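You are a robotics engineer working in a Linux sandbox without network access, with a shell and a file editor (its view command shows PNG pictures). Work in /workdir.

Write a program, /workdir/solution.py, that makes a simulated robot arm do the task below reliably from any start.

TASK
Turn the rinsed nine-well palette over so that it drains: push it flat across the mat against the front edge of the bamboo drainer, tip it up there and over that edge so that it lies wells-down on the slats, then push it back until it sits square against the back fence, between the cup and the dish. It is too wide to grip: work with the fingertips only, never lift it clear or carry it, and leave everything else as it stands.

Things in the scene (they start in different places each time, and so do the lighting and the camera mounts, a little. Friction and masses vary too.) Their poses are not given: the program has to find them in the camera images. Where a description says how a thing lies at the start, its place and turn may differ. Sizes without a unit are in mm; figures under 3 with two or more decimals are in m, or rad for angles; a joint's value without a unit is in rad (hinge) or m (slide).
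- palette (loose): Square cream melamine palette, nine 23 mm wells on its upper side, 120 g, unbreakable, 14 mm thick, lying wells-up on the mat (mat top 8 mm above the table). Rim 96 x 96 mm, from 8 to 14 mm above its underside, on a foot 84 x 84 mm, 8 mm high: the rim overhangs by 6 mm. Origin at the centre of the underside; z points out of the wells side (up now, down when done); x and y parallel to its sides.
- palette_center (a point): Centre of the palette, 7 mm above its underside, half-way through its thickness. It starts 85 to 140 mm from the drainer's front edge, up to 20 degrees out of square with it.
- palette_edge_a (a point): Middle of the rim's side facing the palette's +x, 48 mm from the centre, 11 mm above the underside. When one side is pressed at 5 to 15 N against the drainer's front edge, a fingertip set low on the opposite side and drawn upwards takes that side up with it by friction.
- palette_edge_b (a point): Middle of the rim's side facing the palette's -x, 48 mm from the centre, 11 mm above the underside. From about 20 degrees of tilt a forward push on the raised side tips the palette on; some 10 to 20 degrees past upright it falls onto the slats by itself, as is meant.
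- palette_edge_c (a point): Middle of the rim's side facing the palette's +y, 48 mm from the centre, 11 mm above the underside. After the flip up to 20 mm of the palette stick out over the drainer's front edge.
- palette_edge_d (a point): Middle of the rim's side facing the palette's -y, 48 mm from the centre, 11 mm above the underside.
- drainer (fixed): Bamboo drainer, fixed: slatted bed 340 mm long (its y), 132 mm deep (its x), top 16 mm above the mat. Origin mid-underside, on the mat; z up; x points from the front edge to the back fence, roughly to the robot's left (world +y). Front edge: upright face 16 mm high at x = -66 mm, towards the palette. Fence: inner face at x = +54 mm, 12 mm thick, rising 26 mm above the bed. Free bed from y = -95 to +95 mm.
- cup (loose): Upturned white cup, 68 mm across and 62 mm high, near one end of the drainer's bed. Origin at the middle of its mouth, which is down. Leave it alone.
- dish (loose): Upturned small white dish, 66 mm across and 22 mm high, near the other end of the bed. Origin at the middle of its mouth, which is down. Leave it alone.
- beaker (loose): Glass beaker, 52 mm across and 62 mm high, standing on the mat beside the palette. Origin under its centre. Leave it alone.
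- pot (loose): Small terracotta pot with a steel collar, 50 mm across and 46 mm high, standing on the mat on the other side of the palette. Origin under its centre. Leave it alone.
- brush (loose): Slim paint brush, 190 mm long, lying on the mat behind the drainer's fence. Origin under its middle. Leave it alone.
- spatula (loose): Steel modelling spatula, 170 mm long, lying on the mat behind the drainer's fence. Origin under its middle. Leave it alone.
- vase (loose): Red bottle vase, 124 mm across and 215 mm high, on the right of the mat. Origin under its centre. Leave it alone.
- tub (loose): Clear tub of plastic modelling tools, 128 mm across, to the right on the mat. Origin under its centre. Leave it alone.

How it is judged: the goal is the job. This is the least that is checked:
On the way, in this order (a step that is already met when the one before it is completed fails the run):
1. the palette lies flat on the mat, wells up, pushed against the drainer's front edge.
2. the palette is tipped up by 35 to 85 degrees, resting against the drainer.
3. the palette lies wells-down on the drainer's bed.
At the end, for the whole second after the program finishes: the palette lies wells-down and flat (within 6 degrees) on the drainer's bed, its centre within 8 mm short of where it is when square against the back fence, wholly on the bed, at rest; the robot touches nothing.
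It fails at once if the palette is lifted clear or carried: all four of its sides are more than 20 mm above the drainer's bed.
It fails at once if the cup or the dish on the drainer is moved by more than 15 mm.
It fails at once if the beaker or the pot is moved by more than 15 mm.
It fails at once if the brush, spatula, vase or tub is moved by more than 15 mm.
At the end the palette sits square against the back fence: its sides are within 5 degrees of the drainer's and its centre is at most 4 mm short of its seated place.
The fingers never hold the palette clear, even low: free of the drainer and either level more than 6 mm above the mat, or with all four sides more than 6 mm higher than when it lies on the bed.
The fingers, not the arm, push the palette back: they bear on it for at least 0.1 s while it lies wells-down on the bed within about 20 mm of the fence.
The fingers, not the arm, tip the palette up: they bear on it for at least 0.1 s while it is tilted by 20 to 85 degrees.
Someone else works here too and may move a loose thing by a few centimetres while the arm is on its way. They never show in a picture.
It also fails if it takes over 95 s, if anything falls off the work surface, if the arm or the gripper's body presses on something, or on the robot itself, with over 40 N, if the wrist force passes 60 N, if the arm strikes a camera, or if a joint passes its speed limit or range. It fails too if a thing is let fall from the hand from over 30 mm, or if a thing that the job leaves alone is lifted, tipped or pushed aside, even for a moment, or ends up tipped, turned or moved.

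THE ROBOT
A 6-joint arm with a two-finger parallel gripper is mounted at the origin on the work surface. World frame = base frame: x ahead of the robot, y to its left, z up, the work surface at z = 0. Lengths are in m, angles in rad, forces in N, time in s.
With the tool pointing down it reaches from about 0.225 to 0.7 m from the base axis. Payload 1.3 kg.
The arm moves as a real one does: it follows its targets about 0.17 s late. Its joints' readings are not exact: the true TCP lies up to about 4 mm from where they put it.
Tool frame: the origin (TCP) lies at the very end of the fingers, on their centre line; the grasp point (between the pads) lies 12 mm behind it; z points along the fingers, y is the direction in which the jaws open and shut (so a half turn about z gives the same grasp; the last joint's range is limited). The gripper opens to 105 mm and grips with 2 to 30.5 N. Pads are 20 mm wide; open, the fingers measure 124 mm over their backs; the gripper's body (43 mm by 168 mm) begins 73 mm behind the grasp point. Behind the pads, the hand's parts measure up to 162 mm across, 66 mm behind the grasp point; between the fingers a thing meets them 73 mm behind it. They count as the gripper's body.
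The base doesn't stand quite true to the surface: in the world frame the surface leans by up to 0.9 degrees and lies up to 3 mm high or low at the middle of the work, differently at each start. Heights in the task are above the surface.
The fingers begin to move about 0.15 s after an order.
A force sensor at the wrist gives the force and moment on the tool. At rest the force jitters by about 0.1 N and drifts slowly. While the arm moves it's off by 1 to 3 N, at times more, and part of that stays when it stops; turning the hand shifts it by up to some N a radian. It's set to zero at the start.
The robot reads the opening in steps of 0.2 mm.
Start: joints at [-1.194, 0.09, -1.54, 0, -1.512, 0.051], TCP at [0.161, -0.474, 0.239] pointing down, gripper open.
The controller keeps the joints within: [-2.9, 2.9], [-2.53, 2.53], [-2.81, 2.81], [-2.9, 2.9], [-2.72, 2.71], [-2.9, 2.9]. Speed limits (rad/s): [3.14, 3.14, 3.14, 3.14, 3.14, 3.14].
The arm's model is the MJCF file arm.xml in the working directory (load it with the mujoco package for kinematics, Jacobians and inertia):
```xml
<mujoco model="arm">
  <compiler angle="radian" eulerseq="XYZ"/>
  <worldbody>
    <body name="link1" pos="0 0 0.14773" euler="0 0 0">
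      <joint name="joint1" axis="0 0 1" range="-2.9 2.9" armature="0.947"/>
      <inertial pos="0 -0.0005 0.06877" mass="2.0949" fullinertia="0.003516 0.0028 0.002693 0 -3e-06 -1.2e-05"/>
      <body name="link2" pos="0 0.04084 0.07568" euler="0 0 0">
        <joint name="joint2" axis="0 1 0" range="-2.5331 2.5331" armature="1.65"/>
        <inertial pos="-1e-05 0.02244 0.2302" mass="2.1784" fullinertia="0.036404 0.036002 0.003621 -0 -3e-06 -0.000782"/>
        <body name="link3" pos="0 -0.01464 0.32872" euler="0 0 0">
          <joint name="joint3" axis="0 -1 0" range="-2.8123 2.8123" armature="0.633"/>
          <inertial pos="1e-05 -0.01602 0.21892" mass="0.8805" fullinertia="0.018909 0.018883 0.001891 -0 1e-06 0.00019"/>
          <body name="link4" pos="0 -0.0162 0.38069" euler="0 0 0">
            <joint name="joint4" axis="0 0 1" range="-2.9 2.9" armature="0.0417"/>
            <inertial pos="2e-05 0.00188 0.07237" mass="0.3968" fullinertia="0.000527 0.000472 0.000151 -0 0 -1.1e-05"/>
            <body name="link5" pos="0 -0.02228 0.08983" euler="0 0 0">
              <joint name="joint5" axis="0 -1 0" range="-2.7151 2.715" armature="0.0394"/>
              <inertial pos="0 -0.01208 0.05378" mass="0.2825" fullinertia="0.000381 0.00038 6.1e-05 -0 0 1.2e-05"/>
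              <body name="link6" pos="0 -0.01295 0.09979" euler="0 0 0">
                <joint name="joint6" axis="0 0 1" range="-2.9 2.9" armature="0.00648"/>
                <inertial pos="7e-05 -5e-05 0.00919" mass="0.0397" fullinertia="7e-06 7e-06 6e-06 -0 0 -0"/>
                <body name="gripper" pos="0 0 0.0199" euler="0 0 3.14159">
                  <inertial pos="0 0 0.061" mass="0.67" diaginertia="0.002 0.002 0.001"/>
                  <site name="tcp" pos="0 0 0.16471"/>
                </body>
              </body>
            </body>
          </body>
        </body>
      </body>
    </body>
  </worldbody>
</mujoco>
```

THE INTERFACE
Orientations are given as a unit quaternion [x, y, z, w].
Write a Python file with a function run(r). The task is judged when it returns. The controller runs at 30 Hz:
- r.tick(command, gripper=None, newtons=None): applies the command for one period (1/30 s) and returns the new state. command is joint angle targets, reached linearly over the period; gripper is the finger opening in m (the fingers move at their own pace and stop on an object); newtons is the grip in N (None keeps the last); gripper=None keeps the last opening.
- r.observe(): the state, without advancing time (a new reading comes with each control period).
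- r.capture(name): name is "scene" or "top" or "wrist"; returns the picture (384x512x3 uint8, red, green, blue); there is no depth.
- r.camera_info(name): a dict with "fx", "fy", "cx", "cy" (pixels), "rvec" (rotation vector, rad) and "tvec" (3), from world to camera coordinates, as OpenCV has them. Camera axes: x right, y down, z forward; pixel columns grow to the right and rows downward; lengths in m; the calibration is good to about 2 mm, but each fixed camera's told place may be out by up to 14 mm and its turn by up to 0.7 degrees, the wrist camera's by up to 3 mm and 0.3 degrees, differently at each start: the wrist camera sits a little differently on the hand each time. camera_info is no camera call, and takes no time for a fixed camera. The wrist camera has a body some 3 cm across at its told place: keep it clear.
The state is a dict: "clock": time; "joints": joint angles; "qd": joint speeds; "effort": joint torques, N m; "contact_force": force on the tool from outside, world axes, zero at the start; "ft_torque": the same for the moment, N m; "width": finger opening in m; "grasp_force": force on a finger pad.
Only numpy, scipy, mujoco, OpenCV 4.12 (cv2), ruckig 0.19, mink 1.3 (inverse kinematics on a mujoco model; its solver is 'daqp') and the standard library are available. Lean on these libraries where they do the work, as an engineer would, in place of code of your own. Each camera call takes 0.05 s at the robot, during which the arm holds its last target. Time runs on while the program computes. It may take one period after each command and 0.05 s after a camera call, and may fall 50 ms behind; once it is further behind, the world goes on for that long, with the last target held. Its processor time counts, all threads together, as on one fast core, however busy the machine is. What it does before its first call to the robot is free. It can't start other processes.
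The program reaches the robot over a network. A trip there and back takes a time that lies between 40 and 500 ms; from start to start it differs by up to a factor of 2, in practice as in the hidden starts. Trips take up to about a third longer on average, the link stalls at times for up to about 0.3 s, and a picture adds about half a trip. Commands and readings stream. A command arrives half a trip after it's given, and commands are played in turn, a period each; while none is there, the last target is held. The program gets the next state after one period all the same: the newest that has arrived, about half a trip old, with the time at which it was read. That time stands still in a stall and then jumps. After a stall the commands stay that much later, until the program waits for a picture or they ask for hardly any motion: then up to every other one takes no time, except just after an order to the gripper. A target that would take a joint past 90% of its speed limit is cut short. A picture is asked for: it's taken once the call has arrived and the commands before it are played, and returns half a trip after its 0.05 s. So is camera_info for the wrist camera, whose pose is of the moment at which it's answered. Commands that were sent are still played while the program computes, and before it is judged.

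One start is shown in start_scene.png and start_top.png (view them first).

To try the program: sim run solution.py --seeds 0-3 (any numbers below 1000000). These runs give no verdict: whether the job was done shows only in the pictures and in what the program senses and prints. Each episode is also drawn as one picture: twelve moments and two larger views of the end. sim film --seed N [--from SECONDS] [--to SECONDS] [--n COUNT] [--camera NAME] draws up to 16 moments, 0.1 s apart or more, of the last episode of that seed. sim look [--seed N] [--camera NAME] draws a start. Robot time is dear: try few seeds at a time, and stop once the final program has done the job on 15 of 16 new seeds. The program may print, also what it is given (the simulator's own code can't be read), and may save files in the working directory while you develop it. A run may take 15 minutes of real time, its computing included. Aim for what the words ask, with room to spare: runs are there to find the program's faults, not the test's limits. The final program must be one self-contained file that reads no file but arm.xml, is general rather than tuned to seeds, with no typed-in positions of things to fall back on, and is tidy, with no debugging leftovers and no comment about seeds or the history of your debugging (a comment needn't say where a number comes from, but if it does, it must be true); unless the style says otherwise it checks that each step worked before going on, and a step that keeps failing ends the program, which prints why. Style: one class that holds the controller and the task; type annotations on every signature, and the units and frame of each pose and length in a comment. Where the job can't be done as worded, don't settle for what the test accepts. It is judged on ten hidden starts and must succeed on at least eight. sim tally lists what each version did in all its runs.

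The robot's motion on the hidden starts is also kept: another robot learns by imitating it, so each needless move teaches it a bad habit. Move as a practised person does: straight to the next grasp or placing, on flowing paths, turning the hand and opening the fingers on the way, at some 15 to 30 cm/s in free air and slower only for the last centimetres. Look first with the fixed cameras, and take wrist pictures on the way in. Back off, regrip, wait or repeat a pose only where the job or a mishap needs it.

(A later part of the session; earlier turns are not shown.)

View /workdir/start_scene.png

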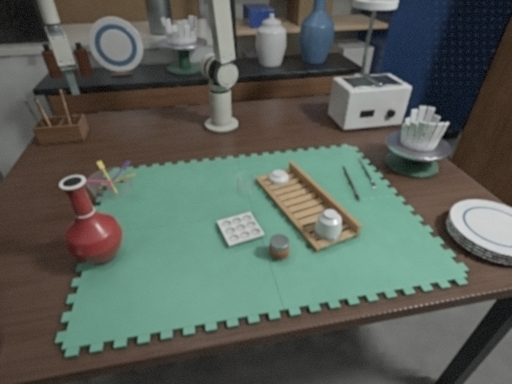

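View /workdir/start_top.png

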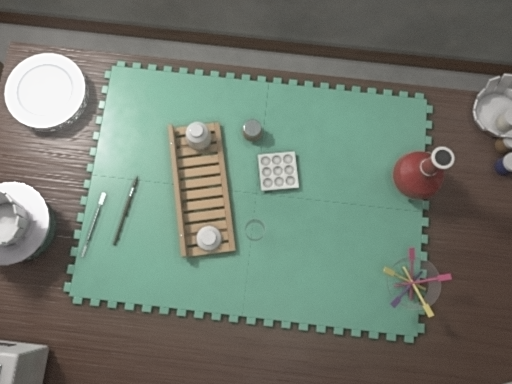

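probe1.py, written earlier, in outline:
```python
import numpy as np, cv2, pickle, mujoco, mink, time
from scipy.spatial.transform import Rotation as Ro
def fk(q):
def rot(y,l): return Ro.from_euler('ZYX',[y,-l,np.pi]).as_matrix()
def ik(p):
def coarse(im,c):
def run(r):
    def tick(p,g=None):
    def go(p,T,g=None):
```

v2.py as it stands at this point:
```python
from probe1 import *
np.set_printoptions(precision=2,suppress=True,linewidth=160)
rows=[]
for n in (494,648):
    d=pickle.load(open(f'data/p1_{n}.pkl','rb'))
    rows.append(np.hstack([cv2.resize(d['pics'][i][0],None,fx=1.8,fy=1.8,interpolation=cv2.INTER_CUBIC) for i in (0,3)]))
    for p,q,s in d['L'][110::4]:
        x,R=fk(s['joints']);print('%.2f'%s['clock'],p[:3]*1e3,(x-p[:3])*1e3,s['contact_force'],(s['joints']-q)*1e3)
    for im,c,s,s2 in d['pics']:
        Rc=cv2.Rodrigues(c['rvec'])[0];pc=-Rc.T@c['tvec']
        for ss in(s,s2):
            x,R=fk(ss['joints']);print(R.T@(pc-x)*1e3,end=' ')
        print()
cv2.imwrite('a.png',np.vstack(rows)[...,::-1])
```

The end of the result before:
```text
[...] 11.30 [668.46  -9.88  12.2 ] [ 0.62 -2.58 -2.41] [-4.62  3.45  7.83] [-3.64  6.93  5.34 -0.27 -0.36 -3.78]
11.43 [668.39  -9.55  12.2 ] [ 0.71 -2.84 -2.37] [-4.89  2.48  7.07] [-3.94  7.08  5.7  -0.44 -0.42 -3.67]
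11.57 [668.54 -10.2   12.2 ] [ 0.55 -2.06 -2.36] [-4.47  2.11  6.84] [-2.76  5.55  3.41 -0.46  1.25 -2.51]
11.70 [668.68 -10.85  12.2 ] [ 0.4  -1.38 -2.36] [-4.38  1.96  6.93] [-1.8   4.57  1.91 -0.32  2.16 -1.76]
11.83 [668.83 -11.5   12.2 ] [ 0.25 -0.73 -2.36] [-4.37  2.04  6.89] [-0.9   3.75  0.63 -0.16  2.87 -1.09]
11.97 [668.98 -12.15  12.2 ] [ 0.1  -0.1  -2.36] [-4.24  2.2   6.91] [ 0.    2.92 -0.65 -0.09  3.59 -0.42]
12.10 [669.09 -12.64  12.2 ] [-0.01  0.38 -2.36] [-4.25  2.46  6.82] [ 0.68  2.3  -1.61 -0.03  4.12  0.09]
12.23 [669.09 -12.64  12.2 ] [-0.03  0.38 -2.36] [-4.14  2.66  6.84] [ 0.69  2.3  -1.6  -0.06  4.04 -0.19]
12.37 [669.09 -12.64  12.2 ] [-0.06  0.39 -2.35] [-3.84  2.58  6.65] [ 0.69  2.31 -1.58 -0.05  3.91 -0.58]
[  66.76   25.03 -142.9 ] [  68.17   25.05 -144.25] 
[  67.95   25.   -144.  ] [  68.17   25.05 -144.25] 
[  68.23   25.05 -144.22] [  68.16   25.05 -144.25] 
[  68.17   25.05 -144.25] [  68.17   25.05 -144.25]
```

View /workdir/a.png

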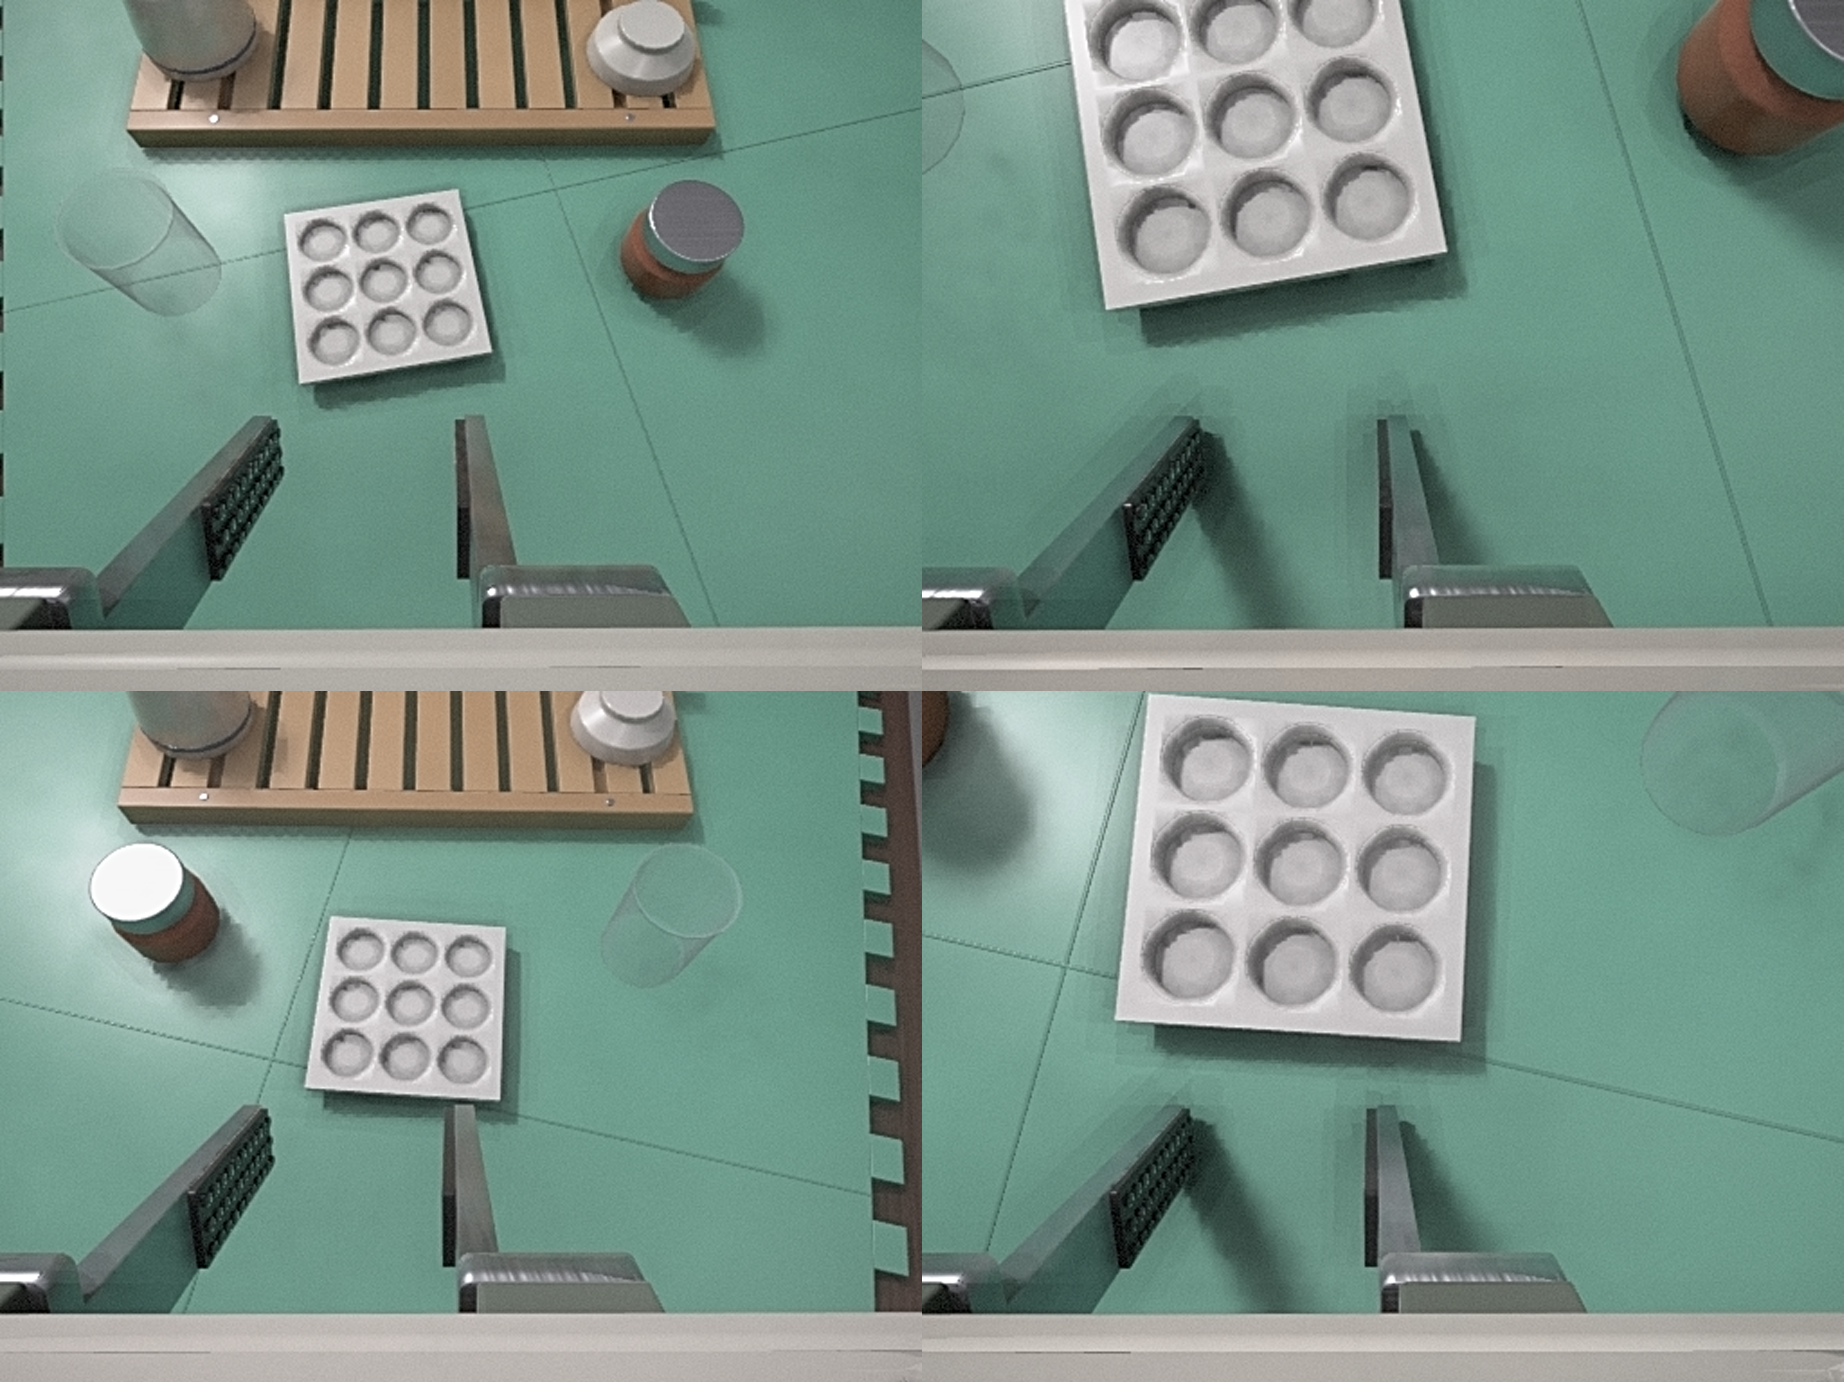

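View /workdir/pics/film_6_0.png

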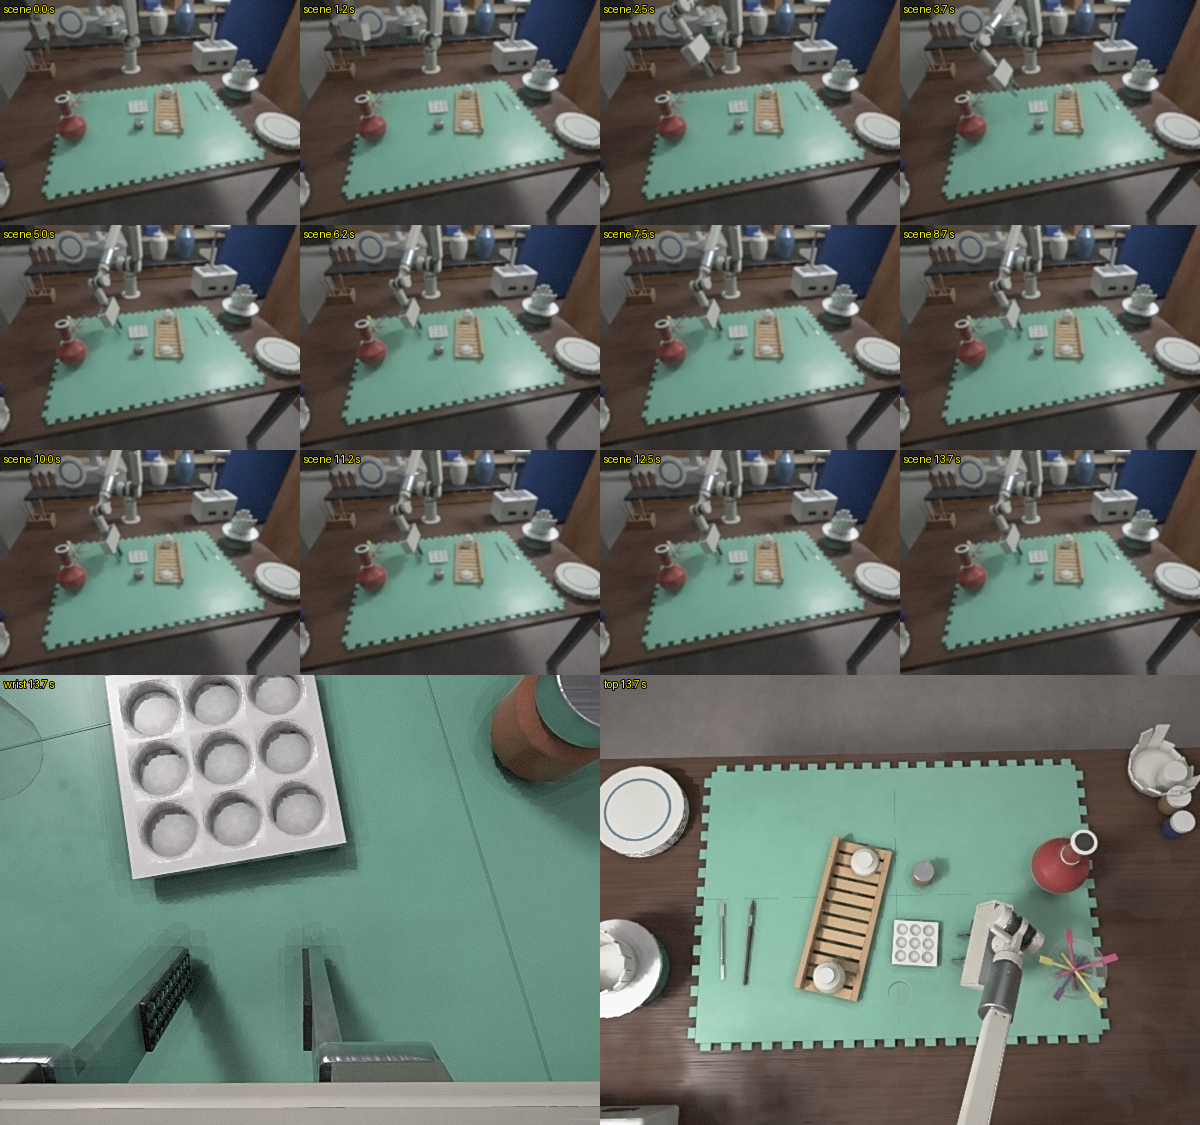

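```bash
cd /workdir; cat > solution.py <<'E'
"""Turn the palette over the drainer's front edge with two fingertips and seat it at the fence.

Units are m, rad, s and N throughout. Frames:
  world    the robot's base frame.
  drainer  origin under the middle of the bed, on the mat; x towards the fence, z up.
  tool     origin at the TCP; z along the fingers, x towards the wrist camera.
A "place" is [x, y, z, yaw] of a level thing, its origin in the middle of its lowest face.
A "pose" is [x, y, z, yaw, lean] of the TCP: yaw is the heading of the tool's x axis, and lean
swings the fingertips from straight down towards that heading.
"""
from typing import Any, Callable, Iterator, Optional, Sequence

import cv2
import mink
import mujoco
import numpy as np
import ruckig
from scipy.interpolate import BPoly
from scipy.optimize import least_squares
from scipy.spatial.transform import Rotation

Array = np.ndarray

PERIOD = 1 / 30  # s

# The things, m. Palette sizes are in its own frame, the drainer's in the drainer frame.
MAT_TOP = 0.008  # above the table
RIM_HALF, FOOT_HALF = 0.048, 0.042
FOOT_HEIGHT, THICKNESS = 0.008, 0.014
FRONT_X, FENCE_X, BED_Z = -0.066, 0.054, 0.016
DRAINER_HALF_LENGTH, FREE_HALF_LENGTH = 0.170, 0.095
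SEATED_X = FENCE_X - RIM_HALF

# The hand.
OPENING = 0.060  # m between the fingers: two contacts far apart keep the palette square
TIP_HALF = 0.009  # m from the TCP to the fingertips' pushing side, along tool x
WORK_LEAN, SURVEY_LEAN = 0.10, 0.42  # rad
SURVEY_BACK, SURVEY_HEIGHT = 0.085, 0.140  # m, TCP behind the palette's centre and above the mat
HOVER_GAP, HOVER_HEIGHT = 0.020, 0.028  # m, fingertips behind the palette and above its underside
PUSH_HEIGHT = 0.004  # m, TCP above what the palette lies on
LANE_HALF = 0.020  # m, drainer y: a palette further off the middle is steered back
MAX_STEER = 0.35  # m sideways per m pushed

# Speeds in m/s, acceleration in m/s^2, jerk in m/s^3, all along the TCP's path.
FREE_SPEED, NEAR_SPEED, PUSH_SPEED, FEEL_SPEED = 0.30, 0.18, 0.06, 0.014
ACCELERATION, JERK = 0.7, 5.0
TURN_LENGTH = 0.12  # m of path that a turn of 1 rad counts for

# Forces, N.
CONTACT_FORCE, TIP_FORCE, UPRIGHT_FORCE, MAX_FORCE = 5.0, 9.0, 4.0, 30.0
ADMITTANCE = 0.0005  # m/s per N of force error


class StepFailed(RuntimeError):
    """A step of the job did not work."""


def to_world(place: Array, points: Any) -> Array:
    """Points (m) in the frame of a place (world) -> world frame."""
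    c, s = np.cos(place[3]), np.sin(place[3])
    return np.asarray(points) @ np.array([[c, s, 0], [-s, c, 0], [0, 0, 1]]) + place[:3]


def tool_rotation(pose: Array) -> Array:
    """Rotation matrix, tool to world, of a pose (world)."""
    return Rotation.from_euler("ZYX", [pose[3], -pose[4], np.pi]).as_matrix()


def camera_matrices(info: dict) -> tuple[Array, Array]:
    """The 3x3 intrinsics (pixels) and the 4x4 transform from world to camera (m)."""
    intrinsics = np.array([[info["fx"], 0, info["cx"]], [0, info["fy"], info["cy"]], [0, 0, 1]])
    transform = np.eye(4)
    transform[:3, :3] = Rotation.from_rotvec(info["rvec"]).as_matrix()
    transform[:3, 3] = info["tvec"]
    return intrinsics, transform


def project(camera: Array, points: Array) -> Array:
    """World points (m) -> pixels, through a 3x4 camera matrix."""
    rays = points @ camera[:, :3].T + camera[:, 3]
    return rays[..., :2] / rays[..., 2:]


def colour_masks(image: Array) -> tuple[Array, Array, Array]:
    """Masks of the mat-green, melamine-white and bamboo-tan pixels."""
    red, green, _ = cv2.split(cv2.blur(image, (3, 3)).astype(np.float32))
    tint = (green - red) / (green + red + 10)
    return tint > 0.06, (tint > -0.045) & (tint < 0.025) & (green > 80), tint < -0.05


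def find_rectangle(mask: Array, camera: Array, centre: Array, reach: float, size: Sequence[float],
                   yaws: Array, cell: float) -> tuple[Array, float]:
    """Search a level plane for the rectangle that is most filled by the mask and bare around.

    The search covers `reach` (m) each way from `centre` (world, m) in steps of `cell` (m).
    Returns the place (world) of the rectangle of `size` (m), and a score that is 1 at best.
    """
    count = int(2 * reach / cell)
    inner = tuple(2 * round((side / cell - 1) / 2) + 1 for side in size)
    outer = tuple(side + 2 * round(0.010 / cell) for side in inner)
    signed = np.where(mask, 0.5, -0.5).astype(np.float32)
    best, best_score = np.zeros(4), -np.inf
    for yaw in yaws:
        grid = np.r_[to_world(np.r_[centre, yaw], [-reach, -reach, 0]), yaw]
        axes = to_world(grid, cell * np.eye(3)[:2]) - grid[:3]
        homography = camera @ np.vstack([np.c_[axes.T, grid[:3]], [0, 0, 1]])
        plan = cv2.warpPerspective(signed, homography, (count, count),
                                   flags=cv2.INTER_LINEAR | cv2.WARP_INVERSE_MAP)
        inside = cv2.boxFilter(plan, -1, inner, normalize=False)
        around = cv2.boxFilter(plan, -1, outer, normalize=False) - inside
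        scores = inside / np.prod(inner) - around / (np.prod(outer) - np.prod(inner))
        _, score, _, (i, j) = cv2.minMaxLoc(scores)
        if score > best_score:
            best, best_score = np.r_[to_world(grid, [i * cell, j * cell, 0]), yaw], score
    return best, best_score


def fit_outline(channel: Array, camera: Array, place: Array, points: Array, normals: Array,
                fit_height: bool) -> tuple[Array, float]:
    """Refine a place (world) until a thing's outline lies where the channel falls off outwards.

    The outline's points (m) and outward normals are in the thing's own frame.
    Returns the place and the share of the points that found their edge.
    """
    channel = cv2.GaussianBlur(channel, (0, 0), 0.8)
    free = np.eye(4)[[0, 1, 2, 3] if fit_height else [0, 1, 3]]
    for window in (12, 4):  # pixels searched each way
        pixels = project(camera, to_world(place, points))
        along = project(camera, to_world(place, points + 0.001 * np.cross(normals, [0, 0, 1]))) - pixels
        outward = np.c_[along[:, 1], -along[:, 0]] / np.linalg.norm(along, axis=1, keepdims=True)
        steps = np.arange(-window, window + 0.1, 0.25)
        samples = (pixels[:, None] + steps[:, None] * outward[:, None]).astype(np.float32)
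        profiles = cv2.remap(channel, samples, None, cv2.INTER_CUBIC, borderValue=np.nan)
        drops = np.nan_to_num(profiles[:, :-8] - profiles[:, 8:])
        seen = drops.max(axis=1) > 8
        if seen.sum() < 12:
            return place, 0.0
        edges = pixels + steps[4:-4][drops.argmax(axis=1), None] * outward

        def misses(change: Array) -> Array:
            moved = project(camera, to_world(place + change @ free, points))
            return ((moved - edges) * outward).sum(axis=1)[seen]

        fit = least_squares(misses, np.zeros(len(free)), loss="soft_l1" if window > 4 else "cauchy",
                            f_scale=0.5, x_scale=free @ [0.003, 0.003, 0.003, 0.03], ftol=1e-4, max_nfev=25)
        place = place + fit.x @ free
    return place, float((np.abs(fit.fun) < 1.5).sum() / len(points))


def fit_drainer(image: Array, camera: Array, guess: Array) -> Optional[Array]:
    """The drainer's place (world) from a wrist picture of its front edge and both its ends."""
    place, _ = find_rectangle(colour_masks(image)[2], camera, guess[:3] + [0, 0, BED_Z / 2], 0.23,
                              (-2 * FRONT_X, 2 * DRAINER_HALF_LENGTH),
                              guess[3] + np.radians(np.arange(-3, 3.1, 1.5)), 0.003)
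    place[2] = guess[2]
    end = DRAINER_HALF_LENGTH
    points = np.vstack([np.linspace([FRONT_X, -0.95 * end, 0], [FRONT_X, 0.95 * end, 0], 40)]
                       + [np.linspace([FRONT_X + 0.003, y, BED_Z], [FRONT_X + 0.03, y, BED_Z], 10)
                          for y in (-end, end)])
    normals = np.repeat([[-1, 0, 0], [0, -1, 0], [0, 1, 0]], [40, 10, 10], axis=0)
    redness = image[..., 0].astype(np.float32) - image[..., 1]
    place, share = fit_outline(redness, camera, place, points, normals, True)
    return place if share > 0.5 else None


def fit_palette(image: Array, camera: Array, guess: Array, wells_up: bool) -> Optional[Array]:
    """The palette's place (world) from a wrist picture, within some 7 cm of the guess (world)."""
    low, high = (FOOT_HEIGHT, THICKNESS) if wells_up else (0.0, THICKNESS - FOOT_HEIGHT)  # rim, m
    place, score = find_rectangle(colour_masks(image)[1], camera, guess[:3] + [0, 0, high], 0.13,
                                  (2 * RIM_HALF, 2 * RIM_HALF),
                                  guess[3] + np.radians(np.arange(-45, 45, 5)), 0.00195)
    place[2] = guess[2]
    eye = -np.linalg.solve(camera[:, :3], camera[:, 3])  # world, m
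    sides = np.array([[1, 0, 0], [0, 1, 0], [-1, 0, 0], [0, -1, 0]])
    points = []
    for side in sides:
        faces_camera = (to_world(place, side) - place[:3]) @ (eye - place[:3]) > RIM_HALF
        middle = RIM_HALF * side + [0, 0, low if faces_camera else high]
        half = 0.9 * RIM_HALF * np.cross(side, [0, 0, 1])
        points.append(np.linspace(middle - half, middle + half, 20))
    red, green, blue = cv2.split(image.astype(np.float32))
    paleness = red - green if wells_up else blue - 2 * np.abs(red - green)
    place, share = fit_outline(paleness, camera, place, np.vstack(points),
                               np.repeat(sides, 20, axis=0), wells_up)
    return place if score > 0.5 and share > 0.4 else None


def raised_edge(tilt: float) -> Array:
    """Where the rim's rear lower edge is (drainer frame, m) as the palette tips up to upright."""
    c, s = np.cos(tilt), np.sin(tilt)
    lowest = min((RIM_HALF - FOOT_HALF) * s, FOOT_HEIGHT * c)
    return np.array([FRONT_X - 2 * RIM_HALF * c - (THICKNESS - FOOT_HEIGHT) * s, 0,
                     2 * RIM_HALF * s + FOOT_HEIGHT * c - lowest])


class PaletteTurner:
    """The arm's controller and the steps of the job."""

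    def __init__(self, robot: Any) -> None:
        cv2.setNumThreads(1)
        model = mujoco.MjModel.from_xml_path("arm.xml")
        self.commanded, self.measured = mink.Configuration(model), mink.Configuration(model)
        self.ik_task = mink.FrameTask("tcp", "site", position_cost=1.0, orientation_cost=0.3)
        self.ik_limits = [mink.ConfigurationLimit(model)]
        self.robot = robot
        self.lens, world_to_camera = camera_matrices(robot.camera_info("wrist"))
        self.state = robot.observe()
        self.commanded.update(self.state["joints"])
        tool = self.tool()
        self.tool_to_camera = world_to_camera @ tool  # 4x4, m
        self.pose = np.r_[tool[:3, 3], np.arctan2(tool[1, 0], tool[0, 0]), 0.0]  # last target, world
        self.speed = 0.0  # m/s along the path at the last target
        self.force_zero = np.zeros(3)  # N, world axes
        self.drainer = np.zeros(4)  # place, world; set by survey()

    # Sensing

    def tool(self) -> Array:
        """The 4x4 transform from tool to world (m), by the joints' readings."""
        self.measured.update(self.state["joints"])
        return self.measured.get_transform_frame_to_world("tcp", "site").as_matrix()

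    def local(self, point: Array) -> Array:
        """A world point (m) -> drainer frame."""
        return to_world(np.r_[0, 0, 0, -self.drainer[3]], point[:3] - self.drainer[:3])

    def tips(self) -> Array:
        """The measured middle of the fingertips' pushing side (drainer frame, m)."""
        return self.local(self.tool()[:3, 3]) + [TIP_HALF, 0, 0]

    def force(self) -> Array:
        """The force on the tool (N, drainer axes) since the sensor was last zeroed."""
        return to_world(np.r_[0, 0, 0, -self.drainer[3]], self.state["contact_force"] - self.force_zero)

    def wrist_picture(self) -> tuple[Array, Array]:
        """A wrist picture and its 3x4 camera matrix (world, m -> pixels)."""
        image = self.robot.capture("wrist")
        self.state = self.robot.observe()
        return image, self.lens @ (self.tool_to_camera @ np.linalg.inv(self.tool()))[:3]

    def see_palette(self, picture: tuple[Array, Array], guess: Array, wells_up: bool) -> Optional[Array]:
        """The palette's place near a guessed one (both drainer frame), its yaw within 45 degrees."""
        place = fit_palette(*picture, np.r_[to_world(self.drainer, guess[:3]), self.drainer[3]], wells_up)
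        if place is None:
            return None
        return np.r_[self.local(place), (place[3] - self.drainer[3] + np.pi / 4) % (np.pi / 2) - np.pi / 4]

    # Motion

    def pose_at(self, tips: Any, lean: float = WORK_LEAN) -> Array:
        """The pose (world), facing the fence, that puts the fingertips at a point (drainer frame, m)."""
        return np.r_[to_world(self.drainer, np.subtract(tips, [TIP_HALF, 0, 0])), self.drainer[3], lean]

    def command(self, pose: Array) -> None:
        """Drive towards a pose (world) for one period."""
        self.ik_task.set_target(mink.SE3.from_rotation_and_translation(
            mink.SO3.from_matrix(tool_rotation(pose)), pose[:3]))
        for _ in range(2):
            step = mink.solve_ik(self.commanded, [self.ik_task], 1.0, "daqp", damping=1e-6,
                                 limits=self.ik_limits)
            self.commanded.integrate_inplace(step, 1.0)
        if np.linalg.norm(self.ik_task.compute_error(self.commanded)[:3]) > 0.002:
            raise StepFailed("the work is out of the arm's reach")
        self.pose = pose
        self.state = self.robot.tick(self.commanded.q, OPENING, 30.0)

    def progress(self, length: float, speed: float, end_speed: float = 0.0) -> Iterator[float]:
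        """The distance (m) covered after each period of a jerk-limited run along a path."""
        plan, trajectory = ruckig.InputParameter(1), ruckig.Trajectory(1)
        plan.current_position, plan.current_velocity = [0.0], [self.speed]
        plan.target_position, plan.target_velocity = [length], [end_speed]
        plan.max_velocity, plan.max_acceleration, plan.max_jerk = [speed], [ACCELERATION], [JERK]
        ruckig.Ruckig(1).calculate(plan, trajectory)
        periods = max(1, round(trajectory.duration / PERIOD))
        for time in np.linspace(0, trajectory.duration, periods + 1)[1:]:
            (distance,), (self.speed,), _ = trajectory.at_time(time)
            yield distance

    def glide(self, poses: Sequence[Array], speed: float, end_speed: float = 0.0,
              until: Optional[Callable[[], bool]] = None) -> bool:
        """Follow the Bezier curve with these control poses (world); True if `until` cut it short."""
        curve = BPoly(np.array([self.pose, *poses])[:, None], [0, 1])
        knots = np.linspace(0, 1, 200)
        steps = np.diff(curve(knots), axis=0) * [1, 1, 1, TURN_LENGTH, TURN_LENGTH]
        lengths = np.r_[0, np.cumsum(np.linalg.norm(steps, axis=1))]
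        for distance in self.progress(lengths[-1], speed, end_speed):
            self.command(curve(np.interp(distance, lengths, knots)))
            if until is not None and until():
                self.speed = 0.0
                return True
        return False

    # The job

    def survey(self) -> Array:
        """Find both things from above, then closely on the way in; the palette's place (drainer frame)."""
        image = self.robot.capture("top")
        lens, world_to_camera = camera_matrices(self.robot.camera_info("top"))
        camera = lens @ world_to_camera[:3]
        green, white, tan = colour_masks(image)
        outlines, _ = cv2.findContours(green.astype(np.uint8), cv2.RETR_EXTERNAL, cv2.CHAIN_APPROX_SIMPLE)
        hull = cv2.convexHull(max(outlines, key=cv2.contourArea))
        mat = cv2.fillConvexPoly(np.zeros(green.shape, np.uint8), hull, 1) > 0
        plane = np.c_[camera[:, :2], camera[:, 2] * (MAT_TOP + THICKNESS) + camera[:, 3]]
        middle = np.linalg.solve(plane, np.r_[cv2.minAreaRect(hull)[0], 1])
        middle = np.r_[middle[:2] / middle[2], MAT_TOP + THICKNESS]  # world, m
        self.drainer, drainer_score = find_rectangle(
            tan & mat, camera, middle, 0.42, (-2 * FRONT_X, 2 * DRAINER_HALF_LENGTH),
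            np.radians(np.arange(54, 127, 2)), 0.004)
        palette, palette_score = find_rectangle(
            white & mat, camera, to_world(self.drainer, [FRONT_X - 0.11, 0, 0]), 0.2,
            (2 * RIM_HALF, 2 * RIM_HALF), np.radians(np.arange(0, 90, 6)), 0.0038)
        if min(drainer_score, palette_score) < 0.45:
            raise StepFailed("the top camera does not show both the drainer and the palette")
        self.drainer[2] = palette[2] = MAT_TOP

        view = self.pose_at(self.local(palette) + [-SURVEY_BACK, 0, SURVEY_HEIGHT], SURVEY_LEAN)
        over = self.pose + 0.8 * (view - self.pose)
        over[2] = self.pose[2] + 0.03  # stays high past the tub and the vase
        self.glide([over, view], FREE_SPEED)
        for _ in range(3):
            picture = self.wrist_picture()
            drainer = fit_drainer(*picture, self.drainer)
            if drainer is not None:
                self.drainer = drainer
                seen = self.see_palette(picture, self.local(palette) * [1, 1, 0], True)
                if seen is not None:
                    return seen
        raise StepFailed("the wrist camera does not show both the drainer and the palette")

    @staticmethod
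    def first_touch(palette: Array) -> Array:
        """Where the fingertips first meet the rear side of the palette (both drainer frame, m)."""
        skew = (OPENING / 2 + 0.008) * abs(np.tan(palette[3]))
        return to_world(palette, [-RIM_HALF, 0, 0]) - [skew, 0, 0]

    def come_behind(self, palette: Array, wells_up: bool, via: Sequence[Array] = ()) -> Optional[Array]:
        """Hover just behind the palette and return its place (drainer frame) as seen from there.

        The hand follows if the palette has been moved. `via` holds control poses (world).
        """
        for _ in range(4):
            touch = self.first_touch(palette)
            self.glide([*via, self.pose_at(touch + [-HOVER_GAP, 0, HOVER_HEIGHT])], NEAR_SPEED)
            palette = self.see_palette(self.wrist_picture(), palette, wells_up)
            if palette is None:
                return None
            shift = self.first_touch(palette) - touch
            if -0.010 < shift[0] < 0.025 and abs(shift[1]) < 0.015:
                return palette
            via = ()
        raise StepFailed("the palette does not stay in one place")

    def push(self, palette: Array, stop_x: float) -> bool:
        """Push the palette from its place until it is felt to meet the face at x (drainer frame, m)."""
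        touch = self.first_touch(palette) + [0, 0, PUSH_HEIGHT]
        goal = np.array([stop_x - 2 * RIM_HALF, touch[1], touch[2]])
        steer = MAX_STEER * max(goal[0] - touch[0] - 0.005, 0.0)
        goal[1] += np.clip(np.clip(touch[1], -LANE_HALF, LANE_HALF) - touch[1], -steer, steer)
        touch[0] = min(touch[0], goal[0] - 0.008)

        def blocked() -> bool:
            return -self.force()[0] > 2 * CONTACT_FORCE

        def pressed() -> bool:
            return -self.force()[0] > CONTACT_FORCE

        self.glide([self.pose_at(touch - [0.015, 0, 0]), self.pose_at(touch - [0.003, 0, 0])],
                   PUSH_SPEED, PUSH_SPEED)
        self.force_zero = self.state["contact_force"]
        self.glide([self.pose_at(goal - [0.003, 0, 0])], PUSH_SPEED, FEEL_SPEED, blocked)
        felt = self.glide([self.pose_at(goal + [0.020, 0, 0])], FEEL_SPEED, until=pressed)
        return felt and abs(self.tips()[0] - goal[0]) < 0.010

    def tip_over(self) -> None:
        """Draw the palette's rear side up along its arc, pressing towards the pivot, and past upright."""
        radius = 2 * RIM_HALF
        offset = self.tips() - raised_edge(0.0)  # fingertips from the rim's edge, drainer frame, m
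        target = self.local(self.pose) + [TIP_HALF, 0, 0]
        squeeze = target[0] - self.tips()[0]  # m by which the target lies inside the arc
        offset[1:] = (target - raised_edge(0.0))[1:]
        for distance in self.progress(radius * np.pi / 2, PUSH_SPEED, PUSH_SPEED):
            tilt = distance / radius
            outward = (self.tips() - [FRONT_X, 0, 0]) * [1, 0, 1]
            pressure = self.force() @ outward / np.linalg.norm(outward)
            wanted = np.interp(tilt, [0.6, 1.4], [TIP_FORCE, UPRIGHT_FORCE])
            squeeze = np.clip(squeeze + ADMITTANCE * PERIOD * (wanted - pressure), -0.005, 0.015)
            target = raised_edge(tilt) + offset + squeeze * np.array([np.cos(tilt), 0, -np.sin(tilt)])
            self.command(self.pose_at(target))
        self.glide([self.pose_at(target + [0.036, 0, 0])], PUSH_SPEED)

    def work(self) -> None:
        """Do the whole job."""
        palette = self.come_behind(self.survey(), True)
        print(self.push(palette, FRONT_X))
        self.tip_over()
        tips = self.tips()
        palette = np.array([FRONT_X + RIM_HALF - BED_Z, tips[1], BED_Z, 0.0])
        palette = self.come_behind(palette, False, [self.pose_at([FRONT_X - 0.036, tips[1], tips[2] + 0.01])])
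        if palette is None:
            raise StepFailed("not flipped")
        print(self.push(palette, FENCE_X))
        tips = self.tips()
        self.glide([self.pose_at(tips + [-0.015, 0, 0]), self.pose_at(tips + [-0.02, 0, 0.07])], NEAR_SPEED)
        self.see_palette(self.wrist_picture(), np.array([SEATED_X, tips[1], BED_Z, 0]), False)


def run(r: Any) -> None:
    """Entry point."""
    try:
        PaletteTurner(r).work()
    except StepFailed as failure:
        print(f"Stopped: {failure}")
E
cat > hook.py <<'E'

import pickle
np.set_printoptions(precision=1,suppress=True,linewidth=160)
_run=run
LOG=dict(t=[],pics=[],ev=[])
def _wrap(name):
    f=getattr(PaletteTurner,name)
    def g(self,*a,**k):
        LOG['self']=self
        t0=self.state['clock']
        o=f(self,*a,**k)
        if name=='command':
            LOG['t'].append((self.state['clock'],self.local(self.pose)+[TIP_HALF,0,0],self.tips(),self.force(),self.state,self.pose))
        elif name=='wrist_picture': LOG['pics'].append((o,self.drainer.copy(),self.state))
        else:
            LOG['ev'].append((name,t0,self.state['clock'],o,self.drainer.copy(),len(LOG['pics'])-1))
            if name=='see_palette': print('%.1f see'%t0,None if o is None else o*[1e3,1e3,1e3,57.3],'dr',self.drainer*[1e3,1e3,1e3,57.3])
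            else:
                F=np.array([l[3] for l in LOG['t'] if l[0]>t0+(.7 if name=='push' else 0)] or [np.zeros(3)])
                print('%.1f-%.1f'%(t0,self.state['clock']),name,o,'tips',self.tips()*1e3,'F',self.force(),'maxF',np.abs(F).max(0))
        return o
    setattr(PaletteTurner,name,g)
for n in('command','wrist_picture','see_palette','push','tip_over'):_wrap(n)
class _R:
    def __init__(s,r):s.r=r
    def __getattr__(s,n):return getattr(s.r,n)
    def capture(s,n):
        im=s.r.capture(n)
        if n=='top':LOG.setdefault('top',(im,s.r.camera_info('top')))
        return im
def run(r):
    try:_run(_R(r))
    finally:
        LOG.pop('self',0);k=int(abs(LOG['top'][1]['tvec'][1])*1e6)%100000;print('log',k)
        pickle.dump(LOG,open(f'data/r_{k}.pkl','wb'))
E
cat > go.sh <<'E'
cat solution.py hook.py $2 > dev.py; sim run dev.py --seeds $1
E
cat > t1.py <<'E'
from solution import *
import pickle,time
from probe1 import fk
np.set_printoptions(precision=1,suppress=True,linewidth=160)
S=[1e3,1e3,1e3,57.3]
for n in (494,648):
    d=pickle.load(open(f'data/p1_{n}.pkl','rb'))
    P,D=d['P'],d['D']
    for i,(im,c,s,s2) in enumerate(d['pics']):
        K,T=camera_matrices(c)
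        def M(s):
            x,R=fk(s['joints']);A=np.eye(4);A[:3,:3]=R;A[:3,3]=x;return A
        cam=K@(T@M(s2)@np.linalg.inv(M(s)))[:3]
        t=time.time();p=fit_palette(im,cam,np.r_[P[:2],.008,D[2]],True);t1=time.time()
        print(p*S,t1-t,M(s)[:3,3]*1e3,s['qd']*1e3)
        if i<2:print('  D',fit_drainer(im,cam,np.r_[D[:2],.008,D[2]])*S,time.time()-t1)
E
python t1.py
```

```text
[483.6 -17.2   5.   85.6] 0.01766228675842285 [ 468.9 -115.5  113.1] [-17.3  49.1 -25.7  34.7  60.4 -63.3]
  D [543.5 147.2   4.5  75.8] 0.00962972640991211
[483.2 -19.2  12.1  85.8] 0.012459993362426758 [ 469.3 -115.7  110.6] [ 0.1 -0.1 -7.2  0.6  4.5  0.9]
  D [568.4 147.5   2.3  75.7] 0.010471582412719727
[484.1 -17.9  10.9  85.7] 0.012169122695922852 [ 470.3 -111.    22.1] [ 1.8  0.9 -0.4 -2.3  4.8  1.4]
[484.2 -17.8  11.   85.8] 0.01099705696105957 [ 470.5 -110.7   11.9] [ 1.  -0.2 -1.4  1.1 -2.8 -0.8]
[655.9  63.2   2.2  99.3] 0.012336254119873047 [670.1 -17.3 113.8] [-11.   36.8 -38.   27.3  49.6 -44.3]
  D [605.4 259.1   1.4 101.9] 0.008917570114135742
[656.1  62.6   7.7  99.2] 0.011428117752075195 [670.6 -17.5 111.1] [-3.6  1.9 -5.2  1.5  4.3  0.2]
  D [605.3 259.    6.3 102. ] 0.009289741516113281
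[656.4  63.    6.8  99. ] 0.011397600173950195 [669.2 -12.8  22. ] [ 1.3 -2.3 -2.   1.  -0.2  0.1]
[656.5  63.    6.8  99. ] 0.010493040084838867 [669.4 -12.6   9.7] [-4.5 -1.2  3.2 -1.1 -3.4 -0.7]
```

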